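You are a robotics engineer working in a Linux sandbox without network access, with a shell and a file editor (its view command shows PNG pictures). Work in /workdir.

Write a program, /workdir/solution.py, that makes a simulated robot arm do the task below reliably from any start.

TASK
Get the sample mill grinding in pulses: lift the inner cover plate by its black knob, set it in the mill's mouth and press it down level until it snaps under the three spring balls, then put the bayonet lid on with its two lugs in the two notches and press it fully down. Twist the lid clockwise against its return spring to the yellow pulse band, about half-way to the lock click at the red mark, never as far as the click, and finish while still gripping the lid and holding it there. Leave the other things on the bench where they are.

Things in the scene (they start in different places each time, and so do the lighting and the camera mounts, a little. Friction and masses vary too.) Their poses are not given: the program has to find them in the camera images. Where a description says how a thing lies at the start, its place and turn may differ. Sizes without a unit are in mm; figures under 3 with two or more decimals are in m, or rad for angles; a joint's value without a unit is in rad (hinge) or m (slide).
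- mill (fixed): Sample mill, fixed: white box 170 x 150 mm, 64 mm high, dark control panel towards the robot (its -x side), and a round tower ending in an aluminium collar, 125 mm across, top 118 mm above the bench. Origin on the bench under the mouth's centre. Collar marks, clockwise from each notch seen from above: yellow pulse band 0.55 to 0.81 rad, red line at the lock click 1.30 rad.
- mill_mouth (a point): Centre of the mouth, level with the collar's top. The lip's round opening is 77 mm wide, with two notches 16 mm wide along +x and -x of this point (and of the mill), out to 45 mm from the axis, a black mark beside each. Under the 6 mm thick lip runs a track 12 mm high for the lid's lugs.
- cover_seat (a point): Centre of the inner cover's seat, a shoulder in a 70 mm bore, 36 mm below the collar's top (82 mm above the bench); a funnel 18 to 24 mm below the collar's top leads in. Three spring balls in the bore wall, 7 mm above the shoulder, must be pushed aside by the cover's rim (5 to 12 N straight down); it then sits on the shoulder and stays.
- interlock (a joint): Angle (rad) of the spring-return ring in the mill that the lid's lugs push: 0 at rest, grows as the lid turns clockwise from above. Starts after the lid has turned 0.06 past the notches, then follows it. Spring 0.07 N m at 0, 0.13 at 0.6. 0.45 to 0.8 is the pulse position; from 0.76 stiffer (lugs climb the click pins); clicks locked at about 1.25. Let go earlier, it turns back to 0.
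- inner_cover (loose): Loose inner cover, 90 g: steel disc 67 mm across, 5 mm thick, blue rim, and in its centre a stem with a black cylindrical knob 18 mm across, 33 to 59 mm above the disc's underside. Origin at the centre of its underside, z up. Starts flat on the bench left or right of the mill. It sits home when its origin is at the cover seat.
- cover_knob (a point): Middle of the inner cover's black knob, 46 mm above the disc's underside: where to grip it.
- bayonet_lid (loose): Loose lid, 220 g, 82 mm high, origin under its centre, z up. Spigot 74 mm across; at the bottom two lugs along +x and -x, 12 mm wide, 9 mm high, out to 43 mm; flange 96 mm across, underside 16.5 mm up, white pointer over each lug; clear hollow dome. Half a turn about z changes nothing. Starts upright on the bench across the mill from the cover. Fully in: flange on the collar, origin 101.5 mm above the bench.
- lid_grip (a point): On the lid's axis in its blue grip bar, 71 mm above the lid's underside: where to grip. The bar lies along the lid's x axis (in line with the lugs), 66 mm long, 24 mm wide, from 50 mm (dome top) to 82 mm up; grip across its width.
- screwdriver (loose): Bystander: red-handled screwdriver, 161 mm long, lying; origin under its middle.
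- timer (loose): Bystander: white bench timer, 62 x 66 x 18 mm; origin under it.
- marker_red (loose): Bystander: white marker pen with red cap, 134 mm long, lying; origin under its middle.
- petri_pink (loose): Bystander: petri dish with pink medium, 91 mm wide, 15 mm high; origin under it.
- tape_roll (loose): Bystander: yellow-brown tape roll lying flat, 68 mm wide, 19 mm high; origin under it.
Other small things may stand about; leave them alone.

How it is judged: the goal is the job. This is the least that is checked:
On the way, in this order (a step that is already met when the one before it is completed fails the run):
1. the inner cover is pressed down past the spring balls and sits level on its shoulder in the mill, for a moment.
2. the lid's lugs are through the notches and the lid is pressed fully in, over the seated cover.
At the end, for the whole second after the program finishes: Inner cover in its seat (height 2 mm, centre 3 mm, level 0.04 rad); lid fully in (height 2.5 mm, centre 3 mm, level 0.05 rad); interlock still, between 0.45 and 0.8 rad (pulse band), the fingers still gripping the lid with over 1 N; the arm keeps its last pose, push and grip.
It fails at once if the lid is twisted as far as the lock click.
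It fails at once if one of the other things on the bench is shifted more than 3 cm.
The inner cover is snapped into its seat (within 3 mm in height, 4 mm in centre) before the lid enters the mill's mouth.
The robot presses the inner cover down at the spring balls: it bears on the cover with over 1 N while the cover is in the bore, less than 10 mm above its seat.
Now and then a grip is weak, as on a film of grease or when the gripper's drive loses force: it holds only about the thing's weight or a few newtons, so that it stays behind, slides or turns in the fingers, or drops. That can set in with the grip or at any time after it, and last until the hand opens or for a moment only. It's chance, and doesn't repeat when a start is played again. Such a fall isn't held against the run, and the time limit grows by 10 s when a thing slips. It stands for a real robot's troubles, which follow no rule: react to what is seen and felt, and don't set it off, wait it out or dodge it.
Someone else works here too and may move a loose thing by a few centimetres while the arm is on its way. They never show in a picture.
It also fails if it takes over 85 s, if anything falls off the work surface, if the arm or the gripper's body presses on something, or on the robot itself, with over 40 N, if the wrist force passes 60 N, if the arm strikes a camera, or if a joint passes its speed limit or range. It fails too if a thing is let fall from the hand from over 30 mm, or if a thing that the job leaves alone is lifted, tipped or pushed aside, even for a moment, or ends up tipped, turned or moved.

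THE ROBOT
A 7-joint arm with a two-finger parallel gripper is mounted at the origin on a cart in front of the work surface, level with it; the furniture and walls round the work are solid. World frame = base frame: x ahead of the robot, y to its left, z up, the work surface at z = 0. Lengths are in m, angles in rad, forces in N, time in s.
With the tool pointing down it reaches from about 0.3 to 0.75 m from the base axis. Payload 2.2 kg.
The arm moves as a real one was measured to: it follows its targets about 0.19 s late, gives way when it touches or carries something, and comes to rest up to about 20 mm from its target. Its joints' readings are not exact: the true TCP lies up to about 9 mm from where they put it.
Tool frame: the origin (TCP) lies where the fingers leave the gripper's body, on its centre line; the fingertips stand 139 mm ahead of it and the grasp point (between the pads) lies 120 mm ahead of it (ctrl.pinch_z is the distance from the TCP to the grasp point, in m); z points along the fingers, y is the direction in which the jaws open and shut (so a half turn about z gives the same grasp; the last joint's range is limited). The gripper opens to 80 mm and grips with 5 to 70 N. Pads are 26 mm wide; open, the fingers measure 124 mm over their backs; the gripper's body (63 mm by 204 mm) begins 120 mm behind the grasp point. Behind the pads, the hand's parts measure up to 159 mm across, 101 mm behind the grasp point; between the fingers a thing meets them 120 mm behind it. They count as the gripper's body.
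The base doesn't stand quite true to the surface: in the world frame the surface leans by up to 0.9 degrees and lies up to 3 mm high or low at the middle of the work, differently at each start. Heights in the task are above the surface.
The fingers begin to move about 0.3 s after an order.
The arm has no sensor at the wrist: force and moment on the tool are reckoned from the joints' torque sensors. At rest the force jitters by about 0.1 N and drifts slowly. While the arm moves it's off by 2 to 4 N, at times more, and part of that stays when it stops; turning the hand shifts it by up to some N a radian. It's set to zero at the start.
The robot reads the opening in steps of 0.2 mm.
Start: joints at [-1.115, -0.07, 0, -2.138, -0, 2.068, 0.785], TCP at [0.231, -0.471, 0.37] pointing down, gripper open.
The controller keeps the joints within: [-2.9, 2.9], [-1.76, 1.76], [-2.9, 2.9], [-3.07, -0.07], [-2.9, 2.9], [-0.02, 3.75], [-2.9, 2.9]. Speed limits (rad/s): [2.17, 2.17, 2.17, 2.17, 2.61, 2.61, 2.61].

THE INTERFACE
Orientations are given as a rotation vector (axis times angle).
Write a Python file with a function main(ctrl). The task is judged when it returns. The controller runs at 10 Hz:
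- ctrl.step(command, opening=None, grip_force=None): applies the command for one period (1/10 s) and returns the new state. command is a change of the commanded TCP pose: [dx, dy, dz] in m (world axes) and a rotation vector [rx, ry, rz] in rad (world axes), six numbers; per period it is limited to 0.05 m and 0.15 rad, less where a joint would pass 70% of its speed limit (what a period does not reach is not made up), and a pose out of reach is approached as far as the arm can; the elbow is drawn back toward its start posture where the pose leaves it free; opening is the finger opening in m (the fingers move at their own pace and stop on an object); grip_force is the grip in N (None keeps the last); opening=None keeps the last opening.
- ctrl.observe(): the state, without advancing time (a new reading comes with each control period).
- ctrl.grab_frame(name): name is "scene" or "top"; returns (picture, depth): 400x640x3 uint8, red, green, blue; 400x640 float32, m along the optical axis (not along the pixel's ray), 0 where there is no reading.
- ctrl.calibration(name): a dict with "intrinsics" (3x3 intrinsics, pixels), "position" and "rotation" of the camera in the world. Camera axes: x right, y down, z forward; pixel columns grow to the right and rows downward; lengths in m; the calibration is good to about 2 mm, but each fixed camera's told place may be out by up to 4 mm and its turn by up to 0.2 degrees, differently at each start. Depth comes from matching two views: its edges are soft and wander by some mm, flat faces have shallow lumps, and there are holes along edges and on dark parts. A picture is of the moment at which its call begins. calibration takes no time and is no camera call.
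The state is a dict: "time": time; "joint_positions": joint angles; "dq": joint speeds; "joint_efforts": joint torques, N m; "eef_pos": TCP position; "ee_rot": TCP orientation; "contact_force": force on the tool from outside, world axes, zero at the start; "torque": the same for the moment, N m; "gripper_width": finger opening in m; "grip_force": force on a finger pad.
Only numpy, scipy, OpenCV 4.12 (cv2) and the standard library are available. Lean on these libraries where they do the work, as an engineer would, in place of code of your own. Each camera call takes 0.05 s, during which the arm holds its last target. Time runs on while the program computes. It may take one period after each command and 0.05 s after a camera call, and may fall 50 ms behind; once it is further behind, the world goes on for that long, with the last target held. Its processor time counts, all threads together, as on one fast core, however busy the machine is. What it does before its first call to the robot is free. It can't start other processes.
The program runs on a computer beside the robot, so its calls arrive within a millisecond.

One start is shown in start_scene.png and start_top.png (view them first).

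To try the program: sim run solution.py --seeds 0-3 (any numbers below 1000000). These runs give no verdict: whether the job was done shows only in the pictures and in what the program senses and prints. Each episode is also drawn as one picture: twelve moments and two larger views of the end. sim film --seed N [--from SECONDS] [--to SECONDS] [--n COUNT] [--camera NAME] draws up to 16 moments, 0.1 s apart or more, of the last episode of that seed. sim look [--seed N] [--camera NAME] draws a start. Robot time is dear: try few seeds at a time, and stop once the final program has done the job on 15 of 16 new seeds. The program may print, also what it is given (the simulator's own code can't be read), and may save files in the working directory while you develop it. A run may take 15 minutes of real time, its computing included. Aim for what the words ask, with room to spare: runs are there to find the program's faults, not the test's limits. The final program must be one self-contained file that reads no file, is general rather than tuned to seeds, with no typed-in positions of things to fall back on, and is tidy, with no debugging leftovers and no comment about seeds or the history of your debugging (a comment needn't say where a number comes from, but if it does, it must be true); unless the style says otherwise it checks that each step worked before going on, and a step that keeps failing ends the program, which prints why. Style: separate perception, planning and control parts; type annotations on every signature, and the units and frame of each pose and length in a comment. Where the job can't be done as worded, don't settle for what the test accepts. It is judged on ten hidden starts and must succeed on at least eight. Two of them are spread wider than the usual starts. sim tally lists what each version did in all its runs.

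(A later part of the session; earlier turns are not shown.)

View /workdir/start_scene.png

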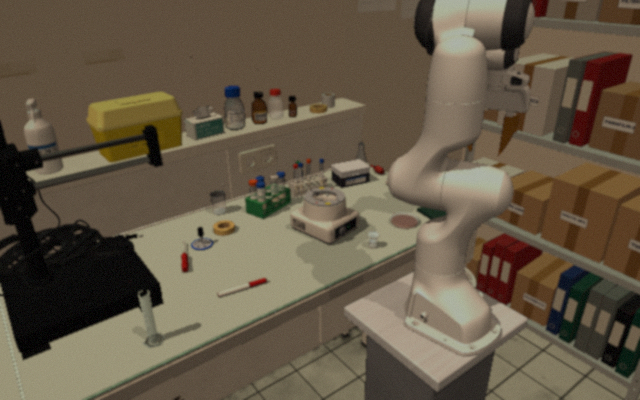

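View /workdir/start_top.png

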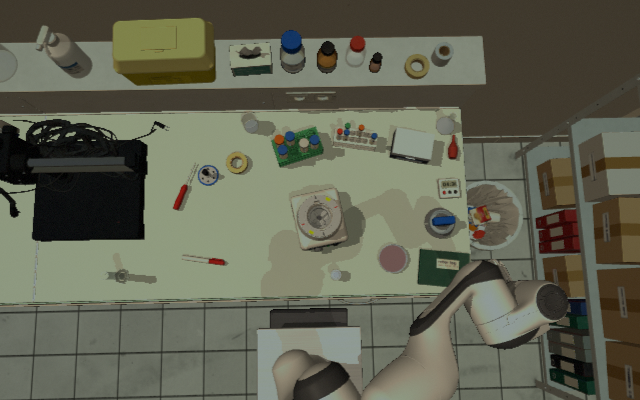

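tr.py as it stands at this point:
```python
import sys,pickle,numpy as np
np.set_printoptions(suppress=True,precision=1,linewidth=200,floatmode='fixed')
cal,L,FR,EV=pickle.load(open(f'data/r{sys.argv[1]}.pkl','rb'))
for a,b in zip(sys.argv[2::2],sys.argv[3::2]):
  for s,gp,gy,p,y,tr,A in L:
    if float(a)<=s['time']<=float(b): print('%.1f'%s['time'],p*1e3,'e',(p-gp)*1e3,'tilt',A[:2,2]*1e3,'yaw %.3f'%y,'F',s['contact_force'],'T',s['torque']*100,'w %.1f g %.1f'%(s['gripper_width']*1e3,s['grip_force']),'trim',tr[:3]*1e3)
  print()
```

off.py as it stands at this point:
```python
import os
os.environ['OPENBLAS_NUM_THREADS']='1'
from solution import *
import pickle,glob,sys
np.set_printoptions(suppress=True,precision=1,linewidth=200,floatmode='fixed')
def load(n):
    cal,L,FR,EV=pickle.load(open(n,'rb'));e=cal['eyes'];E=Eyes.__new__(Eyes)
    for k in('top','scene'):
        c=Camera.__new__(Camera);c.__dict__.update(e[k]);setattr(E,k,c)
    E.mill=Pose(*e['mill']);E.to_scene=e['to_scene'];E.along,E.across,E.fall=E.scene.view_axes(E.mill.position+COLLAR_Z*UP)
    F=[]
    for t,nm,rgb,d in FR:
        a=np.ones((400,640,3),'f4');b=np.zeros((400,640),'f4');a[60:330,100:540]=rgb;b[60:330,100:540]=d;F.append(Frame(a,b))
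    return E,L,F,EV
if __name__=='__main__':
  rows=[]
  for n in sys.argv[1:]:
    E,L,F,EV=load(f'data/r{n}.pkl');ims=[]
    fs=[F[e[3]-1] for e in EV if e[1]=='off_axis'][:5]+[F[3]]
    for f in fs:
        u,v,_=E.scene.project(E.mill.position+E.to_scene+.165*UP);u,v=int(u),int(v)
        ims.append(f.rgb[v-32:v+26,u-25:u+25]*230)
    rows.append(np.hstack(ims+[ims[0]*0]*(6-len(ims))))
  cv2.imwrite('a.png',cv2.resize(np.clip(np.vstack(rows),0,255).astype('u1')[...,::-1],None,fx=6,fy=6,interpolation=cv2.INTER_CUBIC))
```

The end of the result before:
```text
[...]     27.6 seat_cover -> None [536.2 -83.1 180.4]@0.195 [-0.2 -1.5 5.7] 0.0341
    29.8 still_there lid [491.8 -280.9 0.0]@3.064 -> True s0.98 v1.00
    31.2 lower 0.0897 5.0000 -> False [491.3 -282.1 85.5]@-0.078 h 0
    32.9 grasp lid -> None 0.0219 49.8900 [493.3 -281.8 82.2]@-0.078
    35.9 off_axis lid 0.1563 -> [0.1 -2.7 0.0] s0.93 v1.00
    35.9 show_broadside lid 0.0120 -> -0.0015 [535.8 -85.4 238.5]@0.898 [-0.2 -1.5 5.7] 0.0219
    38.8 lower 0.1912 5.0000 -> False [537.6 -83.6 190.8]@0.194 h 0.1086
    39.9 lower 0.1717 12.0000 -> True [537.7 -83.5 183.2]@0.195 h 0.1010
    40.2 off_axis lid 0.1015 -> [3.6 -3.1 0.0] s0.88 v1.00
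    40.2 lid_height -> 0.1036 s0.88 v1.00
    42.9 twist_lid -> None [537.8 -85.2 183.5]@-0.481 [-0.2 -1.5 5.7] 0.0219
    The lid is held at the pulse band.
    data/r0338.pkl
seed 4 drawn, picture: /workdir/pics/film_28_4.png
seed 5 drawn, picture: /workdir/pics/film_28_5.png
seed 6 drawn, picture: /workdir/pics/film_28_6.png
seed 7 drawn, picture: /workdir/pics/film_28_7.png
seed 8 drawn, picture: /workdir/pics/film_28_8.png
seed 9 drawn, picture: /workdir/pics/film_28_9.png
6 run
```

```bash
cd /workdir; python3 tr.py 3699 41.5 49 | cut -c1-170; python3 tr.py 5050 4 11 | awk 'NR%4==0'; python3 tr.py 0338 23.6 26.5; cat > t9.py <<'E'
from off import *
E,L,F,EV=load('data/r5050.pkl');ims=[]
for e in EV:
    print(e[:4])
    if e[1]=='find': ims.append(F[e[3]-1].rgb[100:300,130:400]*190)
cv2.imwrite('a.png',cv2.resize(np.clip(np.hstack([ims[0],ims[2],ims[-1]]),0,255).astype('u1')[...,::-1],None,fx=2.3,fy=2.3,interpolation=cv2.INTER_CUBIC))
E
python3 t9.py | head -12
```

View /workdir/a.png

```text
41.5 [511.8 -79.8 179.4] e [-0.0  0.0 -0.0] tilt [ 2.6 -0.6] yaw -0.088 F [-7.7  0.4  7.9] T [ 12.8 132.1 -86.3] w 21.9 g 50.0 trim [ 1.1  0.5 -1.5]
41.6 [512.0 -79.9 179.7] e [ 0.2 -0.1  0.2] tilt [ 2.7 -0.6] yaw -0.088 F [-6.7  0.2 -1.6] T [  1.9  97.5 -86.1] w 21.9 g 50.0 trim [ 1.1  0.5 -1.5]
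41.7 [512.0 -80.0 179.7] e [ 0.1 -0.2  0.2] tilt [ 1.9 -0.5] yaw -0.089 F [-6.6  0.2 -1.4] T [  4.9  94.2 -82.4] w 21.9 g 50.0 trim [ 1.1  0.5 -1.5]
42.0 [512.0 -80.0 179.6] e [ 0.1 -0.2  0.2] tilt [ 1.6 -0.4] yaw -0.089 F [-6.6  0.4 -0.3] T [  4.4  96.6 -83.7] w 21.9 g 50.0 trim [ 1.1  0.5 -1.5]
42.0 [511.9 -80.0 179.5] e [ 0.0 -0.2  0.1] tilt [ 1.3 -0.3] yaw -0.092 F [-6.4  0.2  2.7] T [  2.2  86.2 -76.4] w 21.9 g 50.0 trim [ 1.1  0.5 -1.5]
42.1 [511.9 -80.1 179.5] e [ 0.1 -0.3  0.1] tilt [ 1.3 -0.3] yaw -0.111 F [-7.0  0.9  3.5] T [  7.8 104.7 -91.8] w 21.9 g 50.0 trim [ 1.1  0.5 -1.5]
42.2 [512.0 -80.3 179.5] e [ 0.1 -0.5  0.1] tilt [ 1.4 -0.3] yaw -0.143 F [-6.7  0.9  3.6] T [ 15.4  99.8 -71.2] w 21.9 g 50.0 trim [ 1.1  0.5 -1.5]
42.4 [512.0 -80.3 179.5] e [ 0.1 -0.5  0.1] tilt [ 1.4 -0.3] yaw -0.185 F [-6.2  0.2  3.2] T [ 10.5  87.9 -57.9] w 21.9 g 50.0 trim [ 1.1  0.5 -1.5]
42.5 [512.0 -80.3 179.5] e [ 0.1 -0.5  0.1] tilt [ 1.3 -0.3] yaw -0.236 F [-5.5  0.3  3.5] T [ 13.7  79.5 -46.8] w 21.9 g 50.0 trim [ 1.1  0.5 -1.5]
42.5 [512.0 -80.3 179.5] e [ 0.1 -0.5  0.1] tilt [ 1.3 -0.2] yaw -0.294 F [-4.6 -0.1  2.7] T [ 14.9  50.3 -24.2] w 21.9 g 50.0 trim [ 1.1  0.5 -1.5]
42.6 [512.0 -80.3 179.5] e [ 0.1 -0.5  0.1] tilt [ 1.2 -0.2] yaw -0.355 F [-3.6 -0.5  4.1] T [ 1.1 55.2 -3.1] w 21.9 g 50.0 trim [ 1.1  0.5 -1.5]
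42.8 [511.9 -80.2 179.5] e [ 0.1 -0.4  0.1] tilt [ 1.0 -0.2] yaw -0.418 F [-3.5  0.2  3.2] T [19.5 33.5 -7.9] w 21.9 g 50.0 trim [ 1.1  0.5 -1.5]
42.9 [511.9 -80.2 179.6] e [ 0.0 -0.4  0.1] tilt [ 0.9 -0.2] yaw -0.482 F [-3.7 -0.0  3.6] T [14.3 45.5 -2.4] w 21.9 g 50.0 trim [ 1.1  0.5 -1.5]
43.0 [511.9 -80.2 179.6] e [ 0.1 -0.4  0.1] tilt [ 0.9 -0.1] yaw -0.543 F [-3.4 -0.3  5.2] T [ 1.4 66.5  7.5] w 21.9 g 50.0 trim [ 1.1  0.5 -1.5]
43.0 [511.9 -80.1 179.6] e [ 0.1 -0.3  0.1] tilt [ 0.9 -0.1] yaw -0.601 F [-3.3  0.2  5.5] T [11.5 63.0  4.1] w 21.9 g 50.0 trim [ 1.1  0.5 -1.5]
43.1 [511.9 -80.1 179.6] e [ 0.1 -0.3  0.2] tilt [ 0.8 -0.1] yaw -0.653 F [-2.9  0.2  5.3] T [14.9 54.1  8.1] w 21.9 g 50.0 trim [ 1.1  0.5 -1.5]
43.2 [511.9 -80.0 179.6] e [ 0.0 -0.2  0.2] tilt [ 0.6 -0.1] yaw -0.698 F [-2.6  0.9  5.1] T [25.1 45.9 -1.6] w 21.9 g 50.0 trim [ 1.1  0.5 -1.5]
43.4 [511.9 -80.0 179.6] e [ 0.0 -0.2  0.2] tilt [ 0.7 -0.1] yaw -0.732 F [-2.4 -0.1  5.4] T [10.5 50.6 18.6] w 21.9 g 50.0 trim [ 1.1  0.5 -1.5]
43.5 [511.9 -80.0 179.6] e [ 0.0 -0.2  0.2] tilt [ 0.6 -0.1] yaw -0.755 F [-2.3 -0.4  5.6] T [ 7.6 49.1 20.7] w 21.9 g 50.0 trim [ 1.1  0.5 -1.5]
43.5 [511.9 -80.0 179.6] e [ 0.1 -0.2  0.2] tilt [ 0.7 -0.1] yaw -0.753 F [-1.7 -0.8  4.7] T [-11.7  31.2  12.7] w 21.9 g 50.0 trim [ 1.1  0.5 -1.5]
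43.6 [511.9 -80.2 179.6] e [ 0.0 -0.3  0.2] tilt [ 0.6 -0.1] yaw -0.734 F [-0.9  0.1  3.6] T [ 3.0 -3.5 -3.4] w 21.9 g 50.0 trim [ 1.1  0.5 -1.5]
43.8 [511.9 -80.1 179.6] e [ 0.0 -0.3  0.2] tilt [ 0.6 -0.1] yaw -0.698 F [-1.1 -0.0  4.0] T [-2.7 14.3 -7.9] w 21.9 g 50.0 trim [ 1.1  0.5 -1.5]
43.9 [511.9 -80.2 179.6] e [ 0.0 -0.4  0.1] tilt [ 0.6 -0.1] yaw -0.650 F [-2.0  0.7  3.7] T [ 12.4  26.7 -21.6] w 21.9 g 50.0 trim [ 1.1  0.5 -1.5]
44.0 [511.9 -80.2 179.6] e [ 0.0 -0.4  0.1] tilt [ 0.5 -0.1] yaw -0.593 F [-1.9  0.3  2.7] T [  6.9   5.1 -18.4] w 21.9 g 50.0 trim [ 1.1  0.5 -1.5]
44.0 [511.8 -80.2 179.5] e [-0.0 -0.4  0.1] tilt [ 0.5 -0.0] yaw -0.531 F [-2.1 -0.7  2.5] T [-5.9  6.8 -5.1] w 21.9 g 50.0 trim [ 1.1  0.5 -1.5]
44.1 [511.8 -80.2 179.5] e [-0.0 -0.4  0.1] tilt [ 0.4 -0.0] yaw -0.465 F [-3.0 -0.2  1.9] T [  4.6  13.4 -22.8] w 21.9 g 50.0 trim [ 1.1  0.5 -1.5]
44.2 [511.8 -80.2 179.5] e [-0.0 -0.4  0.1] tilt [ 0.4 -0.0] yaw -0.398 F [-3.6 -0.0  2.0] T [  0.4  29.3 -30.3] w 21.9 g 50.0 trim [ 1.1  0.5 -1.5]
44.4 [511.8 -80.2 179.5] e [-0.0 -0.4  0.1] tilt [ 0.4 -0.0] yaw -0.331 F [-4.7 -0.4  1.8] T [ -5.3  45.7 -37.1] w 21.9 g 50.0 trim [ 1.1  0.5 -1.5]
44.5 [511.8 -80.2 179.5] e [-0.0 -0.4  0.1] tilt [ 0.4 -0.0] yaw -0.268 F [-4.8 -0.1  1.8] T [ -3.5  48.4 -46.5] w 21.9 g 50.0 trim [ 1.1  0.5 -1.5]
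44.5 [511.8 -80.2 179.5] e [-0.0 -0.4  0.1] tilt [ 0.4 -0.0] yaw -0.211 F [-4.7 -0.1  3.1] T [-20.1  71.8 -48.0] w 21.9 g 50.0 trim [ 1.1  0.5 -1.5]
44.6 [511.8 -80.2 179.5] e [-0.0 -0.4  0.1] tilt [ 0.4 -0.0] yaw -0.162 F [-5.0 -0.3  3.5] T [-29.9  83.1 -50.1] w 21.9 g 50.0 trim [ 1.1  0.5 -1.5]
44.8 [511.8 -80.2 179.5] e [-0.0 -0.4  0.1] tilt [ 0.4 -0.0] yaw -0.124 F [-5.5 -1.0  4.1] T [-46.4 102.0 -48.9] w 21.9 g 50.0 trim [ 1.1  0.5 -1.5]
44.9 [511.8 -80.3 179.5] e [-0.0 -0.5  0.1] tilt [ 0.4 -0.0] yaw -0.100 F [-6.1 -0.6  4.0] T [-36.4 109.4 -63.1] w 21.9 g 50.0 trim [ 1.1  0.5 -1.5]
45.0 [511.8 -80.3 179.5] e [0.0 0.0 0.0] tilt [ 0.4 -0.0] yaw -0.097 F [-5.9 -1.0  4.0] T [-48.1 107.8 -59.5] w 21.9 g 50.0 trim [ 1.1  0.5 -1.5]
45.0 [512.0 -80.3 179.7] e [ 0.2 -0.1  0.2] tilt [ 0.8 -0.1] yaw -0.097 F [-5.0 -1.0 -0.3] T [-32.2  85.8 -55.0] w 21.9 g 50.0 trim [ 1.1  0.5 -1.5]
45.1 [512.0 -80.4 179.7] e [ 0.2 -0.1  0.2] tilt [ 0.8 -0.1] yaw -0.094 F [-5.2 -0.4  0.1] T [-23.7  91.9 -59.0] w 21.9 g 50.0 trim [ 1.1  0.5 -1.5]
45.2 [512.0 -80.5 179.7] e [ 0.2 -0.2  0.2] tilt [ 0.8 -0.1] yaw -0.090 F [-5.1  0.2  0.4] T [-14.1  92.2 -58.2] w 21.9 g 50.0 trim [ 1.1  0.5 -1.5]
45.4 [512.0 -80.5 179.7] e [ 0.2 -0.2  0.2] tilt [ 0.8 -0.1] yaw -0.090 F [-5.0 -0.2  0.5] T [-22.4  91.7 -57.5] w 21.9 g 50.0 trim [ 1.1  0.5 -1.5]
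45.5 [512.0 -80.5 179.7] e [ 0.1 -0.2  0.2] tilt [ 0.8 -0.1] yaw -0.089 F [-5.0 -0.1  0.6] T [-23.6  88.5 -57.0] w 21.9 g 50.0 trim [ 1.1  0.5 -1.5]
45.5 [512.0 -80.5 179.6] e [ 0.1 -0.2  0.1] tilt [ 0.6 -0.1] yaw -0.088 F [-4.7 -0.0  1.2] T [-15.5  84.9 -57.8] w 28.0 g 0.0 trim [ 1.1  0.5 -1.5]
45.6 [512.0 -80.5 179.6] e [ 0.1 -0.2  0.1] tilt [ 0.6 -0.1] yaw -0.088 F [-4.8 -0.1  0.9] T [-15.7  84.6 -57.2] w 37.6 g 0.0 trim [ 1.1  0.5 -1.5]
45.8 [512.0 -80.4 179.6] e [ 0.1 -0.1  0.1] tilt [ 0.6 -0.1] yaw -0.088 F [-4.7  0.0  1.0] T [-15.5  84.5 -58.1] w 47.0 g 0.0 trim [ 1.1  0.5 -1.5]
45.9 [512.0 -80.3 179.6] e [ 0.1 -0.1  0.1] tilt [ 0.6 -0.1] yaw -0.088 F [-4.6 -0.2  1.0] T [-16.2  82.6 -55.4] w 49.6 g 0.0 trim [ 1.1  0.5 -1.5]
46.0 [512.0 -80.4 179.6] e [ 0.1 -0.1  0.1] tilt [ 0.6 -0.1] yaw -0.088 F [-4.7 -0.1  0.8] T [-14.3  81.8 -57.7] w 50.1 g 0.0 trim [ 1.1  0.5 -1.5]
46.0 [512.0 -80.4 179.6] e [ 0.1 -0.1 -0.0] tilt [ 0.6 -0.1] yaw -0.088 F [-4.7 -0.1  0.9] T [-16.1  83.2 -56.9] w 50.1 g 0.0 trim [ 1.1  0.5 -1.5]
46.1 [512.0 -80.4 179.6] e [ 0.1 -0.1 -0.0] tilt [ 0.6 -0.1] yaw -0.088 F [-4.7 -0.1  1.0] T [-15.6  83.8 -57.5] w 50.1 g 0.0 trim [ 1.0  0.5 -1.5]
46.2 [512.0 -80.4 179.6] e [ 0.1 -0.1 -0.1] tilt [ 0.6 -0.0] yaw -0.088 F [-4.8 -0.1  0.9] T [-14.7  84.2 -58.2] w 50.1 g 0.0 trim [ 1.0  0.5 -1.5]
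46.4 [512.0 -80.3 179.6] e [ 0.1 -0.1 -0.0] tilt [ 0.7 -0.1] yaw -0.088 F [-4.8 -0.0  0.9] T [-15.5  83.9 -58.7] w 50.1 g 0.0 trim [ 1.0  0.5 -1.5]
46.5 [512.0 -80.3 179.6] e [ 0.1 -0.0 -0.0] tilt [ 0.6 -0.1] yaw -0.088 F [-4.8 -0.2  0.9] T [-16.2  83.2 -56.3] w 50.1 g 0.0 trim [ 1.0  0.5 -1.5]
46.5 [512.0 -80.3 179.6] e [ 0.2 -0.0 -0.0] tilt [ 0.6 -0.1] yaw -0.088 F [-4.6 -0.1  0.8] T [-15.2  83.6 -58.1] w 50.1 g 0.0 trim [ 1.0  0.5 -1.5]
46.6 [512.0 -80.3 179.6] e [ 0.2 -0.1 -0.0] tilt [ 0.7 -0.1] yaw -0.088 F [-4.8 -0.3  0.8] T [-15.6  84.3 -58.4] w 50.1 g 0.0 trim [ 1.0  0.5 -1.5]
46.8 [512.0 -80.4 179.6] e [ 0.2 -0.1 -0.0] tilt [ 0.7 -0.0] yaw -0.088 F [-4.9 -0.2  0.8] T [-14.3  84.0 -58.6] w 43.7 g 0.0 trim [ 1.0  0.5 -1.5]
46.9 [512.0 -80.4 179.7] e [ 0.2 -0.1 -0.0] tilt [ 0.7 -0.1] yaw -0.088 F [-5.0 -0.2  0.9] T [-14.4  84.9 -60.0] w 34.3 g 0.0 trim [ 1.0  0.5 -1.5]
47.0 [512.0 -80.4 179.7] e [ 0.2 -0.1  0.0] tilt [ 0.8 -0.1] yaw -0.088 F [-4.9 -0.3  0.9] T [-15.2  84.2 -58.1] w 24.4 g 0.0 trim [ 1.0  0.5 -1.5]
47.0 [512.1 -80.4 179.7] e [ 0.2 -0.2  0.1] tilt [ 0.8 -0.1] yaw -0.088 F [-5.0 -0.5  0.8] T [-26.1  83.9 -56.0] w 21.9 g 50.0 trim [ 1.0  0.5 -1.5]
47.1 [512.1 -80.4 179.7] e [ 0.2 -0.1  0.1] tilt [ 0.8 -0.1] yaw -0.088 F [-4.6 -0.4 -0.2] T [-16.8  73.1 -54.7] w 21.6 g 38.8 trim [ 1.0  0.5 -1.5]
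47.2 [512.1 -80.4 179.7] e [ 0.2 -0.1  0.1] tilt [ 0.8 -0.1] yaw -0.088 F [-4.6 -0.3 -0.4] T [-15.0  71.3 -54.9] w 21.9 g 30.7 trim [ 1.0  0.5 -1.5]
47.4 [512.1 -80.4 179.7] e [ 0.2 -0.1  0.7] tilt [ 0.8 -0.1] yaw -0.088 F [-4.6 -0.4 -0.4] T [-20.4  72.6 -54.4] w 21.9 g 30.6 trim [ 1.0  0.5 -1.5]
47.5 [512.1 -80.4 179.7] e [ 0.2 -0.1  2.1] tilt [ 0.8 -0.1] yaw -0.088 F [-4.5 -0.5 -0.3] T [-22.7  71.8 -54.0] w 21.9 g 30.6 trim [ 1.0  0.5 -1.5]
47.5 [512.1 -80.4 179.7] e [ 0.2 -0.1  4.1] tilt [ 0.8 -0.1] yaw -0.088 F [-4.6 -0.5 -0.3] T [-22.7  73.3 -53.7] w 21.9 g 30.6 trim [ 1.0  0.5 -1.5]
47.6 [512.1 -80.4 179.7] e [ 0.2 -0.1  5.9] tilt [ 0.8 -0.1] yaw -0.088 F [-5.1 -0.5  1.1] T [-20.8  89.3 -51.6] w 21.9 g 30.6 trim [ 1.0  0.5 -1.5]
47.8 [512.1 -80.4 179.6] e [ 0.2 -0.1  5.9] tilt [ 0.9 -0.1] yaw -0.088 F [-5.5 -0.5  2.5] T [-19.2 102.4 -52.5] w 21.9 g 30.6 trim [ 1.0  0.5 -1.5]
47.9 [512.0 -80.4 179.6] e [ 0.2 -0.1  6.0] tilt [ 0.9 -0.1] yaw -0.088 F [-5.2 -0.6  3.1] T [-19.0  92.9 -52.4] w 21.9 g 30.6 trim [ 1.0  0.5 -1.5]
48.0 [512.0 -80.4 179.4] e [ 0.2 -0.1  5.8] tilt [ 1.0 -0.1] yaw -0.088 F [-4.8 -0.8  3.8] T [-25.5  87.9 -49.2] w 21.9 g 30.6 trim [ 1.0  0.5 -1.5]
48.0 [512.0 -80.3 178.3] e [ 0.1 -0.1  4.9] tilt [ 0.8 -0.0] yaw -0.088 F [-4.6 -0.6  3.9] T [-25.6  77.7 -51.5] w 21.9 g 30.6 trim [ 1.0  0.5 -1.5]
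48.1 [511.7 -80.3 176.0] e [-0.1 -0.0  3.7] tilt [-0.9  0.3] yaw -0.088 F [-5.0 -0.4  4.2] T [-27.0  87.4 -64.0] w 22.1 g 30.6 trim [ 1.0  0.5 -1.5]
48.2 [511.4 -80.2 173.0] e [-0.5  0.1  2.9] tilt [-3.3  0.8] yaw -0.088 F [-5.0 -0.2  4.4] T [-29.6  90.6 -60.6] w 22.3 g 30.6 trim [ 1.0  0.5 -1.5]
48.4 [511.5 -80.2 170.9] e [-0.4  0.1  3.8] tilt [-4.0  1.0] yaw -0.088 F [-7.0  0.6  9.2] T [-10.2 148.6 -76.4] w 22.3 g 31.2 trim [ 1.0  0.5 -1.5]
48.5 [511.5 -80.2 170.8] e [-0.3  0.1  6.0] tilt [-3.9  1.0] yaw -0.088 F [-7.7  0.7  9.7] T [ -5.2 168.3 -75.3] w 22.6 g 30.6 trim [ 1.0  0.5 -1.5]
48.5 [511.6 -80.2 170.7] e [-0.2  0.1  5.9] tilt [-3.2  0.8] yaw -0.088 F [-7.9  1.0 10.3] T [ -1.1 173.0 -82.6] w 22.6 g 30.7 trim [ 1.0  0.5 -1.5]
48.6 [511.7 -80.2 170.7] e [ 0.1  0.0 -0.1] tilt [-2.6  0.6] yaw -0.088 F [-8.0  1.0 10.5] T [  0.4 175.2 -83.9] w 22.6 g 30.6 trim [ 1.0  0.5 -1.5]
48.8 [512.1 -80.3 171.7] e [ 0.4 -0.1  0.9] tilt [-0.6  0.2] yaw -0.088 F [-6.9  0.7  1.7] T [ -8.9 131.0 -87.1] w 22.3 g 29.5 trim [ 1.0  0.5 -1.5]
48.9 [512.1 -80.3 172.2] e [ 0.5 -0.0  1.5] tilt [0.6 0.0] yaw -0.088 F [-6.1  0.5  0.3] T [-13.3 105.0 -82.0] w 22.3 g 30.5 trim [ 1.0  0.5 -1.5]

4.5 [490.6 -34.9 196.1] e [3.6 8.1 1.1] tilt [ 1.3 -0.6] yaw 0.908 F [10.9  5.7 -0.8] T [ -0.2  -8.4 -18.5] w 50.1 g 0.0 trim [ 0.5  0.3 -0.7]
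4.9 [471.3 -86.9 196.1] e [10.1 23.6  1.1] tilt [1.8 2.5] yaw 0.635 F [10.6  3.2  0.2] T [ -3.5   4.4 -25.4] w 50.1 g 0.0 trim [ 0.5  0.3 -0.7]
5.3 [ 439.2 -168.0  196.5] e [ 7.9 21.1  1.5] tilt [ 2.4 -0.4] yaw 0.232 F [ 8.9  1.1 -1.2] T [ -8.7  -4.6 -40.8] w 50.1 g 0.0 trim [ 0.5  0.3 -0.7]
5.7 [ 409.1 -244.6  196.5] e [ 7.8 23.2  1.5] tilt [ 2.8 -2.4] yaw -0.145 F [ 6.2  0.6 -1.7] T [-11.5  -5.4 -44.7] w 50.1 g 0.0 trim [ 0.5  0.3 -0.7]
6.1 [ 387.9 -303.4  195.3] e [ 0.0 -0.5  0.3] tilt [ 1.1 -2.2] yaw -0.272 F [ 4.9 -2.2  0.2] T [-13.5  11.0 -33.4] w 50.1 g 0.0 trim [ 0.6  0.4 -0.8]
6.5 [ 387.9 -303.6  195.4] e [ 0.2 -0.3  0.4] tilt [ 0.6 -2.1] yaw -0.266 F [ 5.8 -1.3 -0.0] T [ -0.7   3.1 -33.9] w 50.1 g 0.0 trim [ 0.7  0.7 -0.9]
7.0 [ 390.2 -294.0  195.5] e [ -4.7 -23.5   0.5] tilt [-0.8 -2.6] yaw -0.255 F [ 6.3 -2.0 -1.0] T [-23.9   1.6 -42.0] w 50.1 g 0.0 trim [ 0.7  0.7 -1.0]
7.3 [ 411.4 -199.8  197.0] e [ -6.4 -33.0   2.0] tilt [ -3.1 -12.0] yaw -0.089 F [ 5.7 -1.1  0.8] T [  4.8   7.2 -25.5] w 50.1 g 0.0 trim [ 0.7  0.7 -1.0]
7.8 [433.3 -90.0 196.7] e [ -8.5 -32.6   1.7] tilt [ -0.5 -14.4] yaw 0.179 F [ 8.2  1.1 -0.2] T [ -2.9  -0.9 -40.5] w 50.1 g 0.0 trim [ 0.7  0.7 -1.0]
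8.2 [458.6  16.1 197.1] e [ -7.3 -35.8   2.1] tilt [  4.8 -13.6] yaw 0.449 F [ 9.2  1.0 -0.3] T [ -5.0   1.4 -24.5] w 50.1 g 0.0 trim [ 0.7  0.7 -1.0]
8.6 [482.5 128.1 196.6] e [ -7.2 -31.9   2.4] tilt [0.6 2.4] yaw 0.717 F [9.0 2.8 0.4] T [ -5.6  13.4 -17.5] w 50.1 g 0.0 trim [ 0.7  0.7 -1.0]
8.9 [501.2 217.9 181.5] e [-3.3 -9.4 17.8] tilt [-1.3 -2.6] yaw 0.917 F [10.6  6.9  1.3] T [  2.5   9.0 -23.2] w 50.1 g 0.0 trim [ 0.7  0.7 -1.0]
9.3 [507.5 242.8 123.5] e [-2.1 -7.8 11.2] tilt [-4.0 -1.0] yaw 0.927 F [ 9.4  5.8 -0.3] T [-10.5   4.7 -26.2] w 50.1 g 0.0 trim [ 0.7  0.7 -1.0]
9.8 [508.9 253.9 101.9] e [-1.7 -0.7 -1.1] tilt [-5.1 -1.9] yaw 0.930 F [ 9.5  6.5 -1.3] T [ -0.1 -11.0 -29.3] w 50.1 g 0.0 trim [ 0.8  0.8 -0.5]
10.2 [512.6 251.7 103.8] e [ 2.1 -2.8  0.8] tilt [ 4.0 -6.3] yaw 0.928 F [ 8.6  6.1 -0.8] T [ -5.6  -2.3 -32.0] w 50.1 g 0.0 trim [ 0.7  1.3 -0.6]
10.7 [511.7 253.6 103.1] e [ 1.1 -0.6 -0.7] tilt [ 2.5 -4.0] yaw 0.929 F [ 9.0  5.6 -0.0] T [ -7.0   4.3 -24.6] w 50.1 g 0.0 trim [ 0.2  1.8 -0.8]

23.6 [535.8 -87.5 159.2] e [-0.4 -0.1  2.6] tilt [-0.5 -0.9] yaw 0.195 F [-1.9  3.7 -1.9] T [-22.5 -13.4 -19.3] w 14.6 g 50.0 trim [ 1.3  2.3 -1.9]
23.8 [535.9 -87.5 157.6] e [-0.2 -0.1  1.8] tilt [-0.4 -0.9] yaw 0.195 F [-2.1  3.7 -2.5] T [-25.3 -18.5 -18.7] w 14.6 g 50.0 trim [ 1.3  2.3 -1.9]
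23.9 [535.9 -87.5 156.3] e [-0.2 -0.1  1.9] tilt [-0.7 -0.8] yaw 0.195 F [-2.5  3.3 -2.4] T [-23.4 -17.6 -13.0] w 14.6 g 50.0 trim [ 1.3  2.3 -1.9]
23.9 [535.9 -87.5 155.2] e [-0.2 -0.0  3.1] tilt [-0.5 -0.7] yaw 0.195 F [-2.5  3.3 -1.9] T [-20.8 -14.4 -14.0] w 14.6 g 50.0 trim [ 1.3  2.3 -1.9]
24.1 [536.0 -87.5 153.8] e [-0.2 -0.0  3.8] tilt [ 0.0 -0.7] yaw 0.195 F [-2.2  3.0 -1.6] T [-18.5 -13.0 -12.4] w 14.6 g 50.0 trim [ 1.3  2.3 -1.9]
24.1 [535.4 -86.8 151.8] e [-0.7  0.6  4.0] tilt [-1.4  0.4] yaw 0.195 F [-2.8  3.1 -1.7] T [-2.1  1.4 -9.7] w 14.6 g 50.0 trim [ 1.3  2.3 -1.9]
24.2 [535.1 -86.2 149.7] e [-1.1  1.2  4.1] tilt [-1.9  0.9] yaw 0.195 F [-2.4  3.0 -2.3] T [-15.0  -9.6 -10.5] w 14.6 g 50.0 trim [ 1.3  2.3 -1.9]
24.4 [535.4 -86.3 147.2] e [-0.4  0.7  3.9] tilt [-0.7  0.5] yaw 0.195 F [-1.7  2.8 -2.2] T [-19.7 -11.3 -13.1] w 14.6 g 50.0 trim [ 1.3  2.3 -1.9]
24.4 [534.5 -85.9 145.0] e [-1.3  1.1  3.8] tilt [-3.1  0.8] yaw 0.196 F [-3.0  3.8  0.6] T [-14.5  45.1 -22.4] w 14.6 g 50.0 trim [ 1.3  2.3 -1.9]
24.6 [534.2 -85.7 144.5] e [-1.0  0.8  5.6] tilt [-3.4  0.9] yaw 0.196 F [-3.5  3.6  2.2] T [ -8.7  55.8 -18.2] w 14.6 g 50.0 trim [ 1.3  2.3 -1.9]
24.6 [534.1 -85.7 144.3] e [-0.9  0.7  6.3] tilt [-3.4  1.0] yaw 0.196 F [-4.6  3.6  4.8] T [ -6.4  87.1 -20.1] w 14.6 g 50.0 trim [ 1.3  2.3 -1.9]
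24.8 [533.9 -85.6 144.0] e [-1.0  0.7  6.2] tilt [-3.6  1.2] yaw 0.196 F [-4.6  3.7  6.1] T [ -8.8  95.0 -20.6] w 14.6 g 50.0 trim [ 1.3  2.3 -1.9]
24.9 [533.5 -85.3 143.4] e [-1.2  0.8  5.9] tilt [-3.8  1.4] yaw 0.196 F [-2.1  3.7 -0.4] T [  2.2  23.0 -16.9] w 14.6 g 50.0 trim [ 1.3  2.3 -1.9]
24.9 [533.1 -84.8 139.7] e [-1.2  1.0  2.7] tilt [-2.1  1.1] yaw 0.197 F [-2.7  3.0  2.1] T [-38.2 -12.6 -13.4] w 14.6 g 50.0 trim [ 1.3  2.3 -1.9]
25.1 [532.9 -85.1 135.1] e [-1.0  0.4  1.5] tilt [-2.0  0.8] yaw 0.196 F [-2.2  3.4 -1.9] T [-28.5 -25.3 -17.4] w 14.6 g 50.0 trim [ 1.3  2.3 -1.9]
25.1 [532.6 -84.9 133.7] e [-1.2  0.6  3.4] tilt [-4.1  1.1] yaw 0.196 F [-5.8  3.9  5.3] T [-23.6  65.3 -15.0] w 14.6 g 50.0 trim [ 1.3  2.3 -1.9]
25.2 [532.6 -84.9 133.7] e [-0.9  0.4  6.4] tilt [-3.6  1.3] yaw 0.196 F [-6.3  3.9  7.0] T [-16.8  83.3 -13.2] w 14.6 g 50.0 trim [ 1.3  2.3 -1.9]
25.4 [532.5 -84.9 133.6] e [-0.9  0.5  6.4] tilt [-2.6  1.5] yaw 0.196 F [-7.6  4.2  9.7] T [-16.5 117.3 -14.3] w 14.6 g 50.0 trim [ 1.3  2.3 -1.9]
25.4 [532.6 -84.8 133.5] e [-0.9  0.5  6.5] tilt [-2.5  1.5] yaw 0.195 F [-7.0  3.5  9.6] T [-31.8 102.7 -11.1] w 14.6 g 50.0 trim [ 1.3  2.3 -1.9]
25.6 [532.5 -84.8 133.5] e [-0.9  0.5  6.4] tilt [-2.5  1.6] yaw 0.195 F [-7.0  3.8 11.3] T [-20.1 104.9 -11.0] w 14.6 g 50.0 trim [ 1.3  2.3 -1.9]
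25.6 [532.5 -84.8 133.4] e [-0.9  0.5  6.4] tilt [-2.5  1.6] yaw 0.195 F [-7.2  3.7 12.9] T [-22.9 110.2 -11.4] w 14.6 g 50.0 trim [ 1.3  2.3 -1.9]
25.8 [532.4 -84.8 133.4] e [-0.9  0.5  6.4] tilt [-2.5  1.7] yaw 0.195 F [-7.4  3.7 14.8] T [-21.4 116.3 -11.0] w 14.6 g 50.0 trim [ 1.3  2.3 -1.9]
25.9 [532.4 -84.8 133.3] e [-0.9  0.5  6.4] tilt [-2.5  1.7] yaw 0.195 F [-7.5  3.7 16.3] T [-21.1 120.7 -10.4] w 14.6 g 50.0 trim [ 1.3  2.3 -1.9]
25.9 [532.4 -84.8 133.2] e [-0.9  0.5  6.4] tilt [-2.5  1.8] yaw 0.195 F [-7.7  3.7 18.0] T [-19.1 125.3  -9.1] w 14.6 g 50.0 trim [ 1.3  2.3 -1.9]
26.1 [532.3 -84.8 133.2] e [-0.9  0.5  6.4] tilt [-2.5  1.9] yaw 0.195 F [-7.8  3.7 19.7] T [-19.0 129.6  -9.2] w 14.6 g 50.0 trim [ 1.3  2.3 -1.9]
26.1 [532.4 -84.7 133.3] e [0.1 0.0 0.1] tilt [-2.1  2.0] yaw 0.194 F [-7.3  3.5 16.6] T [-22.7 115.7  -9.5] w 14.6 g 50.0 trim [ 1.3  2.3 -1.9]
26.2 [532.8 -84.8 133.9] e [ 0.4 -0.1  0.7] tilt [0.5 1.7] yaw 0.194 F [-4.5  3.2 -0.1] T [-31.9  24.4 -13.2] w 14.6 g 50.0 trim [ 1.3  2.3 -1.9]
26.4 [532.7 -84.7 133.8] e [0.3 0.1 0.6] tilt [0.9 1.8] yaw 0.194 F [-5.0  3.1  1.8] T [-40.8  44.2 -14.2] w 14.6 g 50.0 trim [ 1.3  2.3 -1.9]
26.4 [532.7 -84.7 133.8] e [0.3 0.1 0.6] tilt [0.9 1.9] yaw 0.194 F [-4.9  3.1  1.5] T [-41.2  43.9 -13.7] w 14.6 g 50.0 trim [ 1.3  2.3 -1.9]

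(0, 'find', ['inner cover'], 5)
(0, 'find', ['lid'], 6)
(3.95, 'fingers_across', ['0.1963'], 7)
(3.95, 'sight_fingers', [], 7)
(6.4, 'find', ['inner cover'], 8)
(10.35, 'still_there', ['inner cover', '[509.2 252.7 0.0]@0.000'], 9)
(13.05, 'find', ['inner cover'], 10)
(13.05, 'find', ['inner cover'], 11)
(16.05, 'find', ['inner cover'], 12)
(16.05, 'find', ['inner cover'], 13)
(18.75, 'find', ['inner cover'], 14)
(18.75, 'find', ['inner cover'], 15)
```

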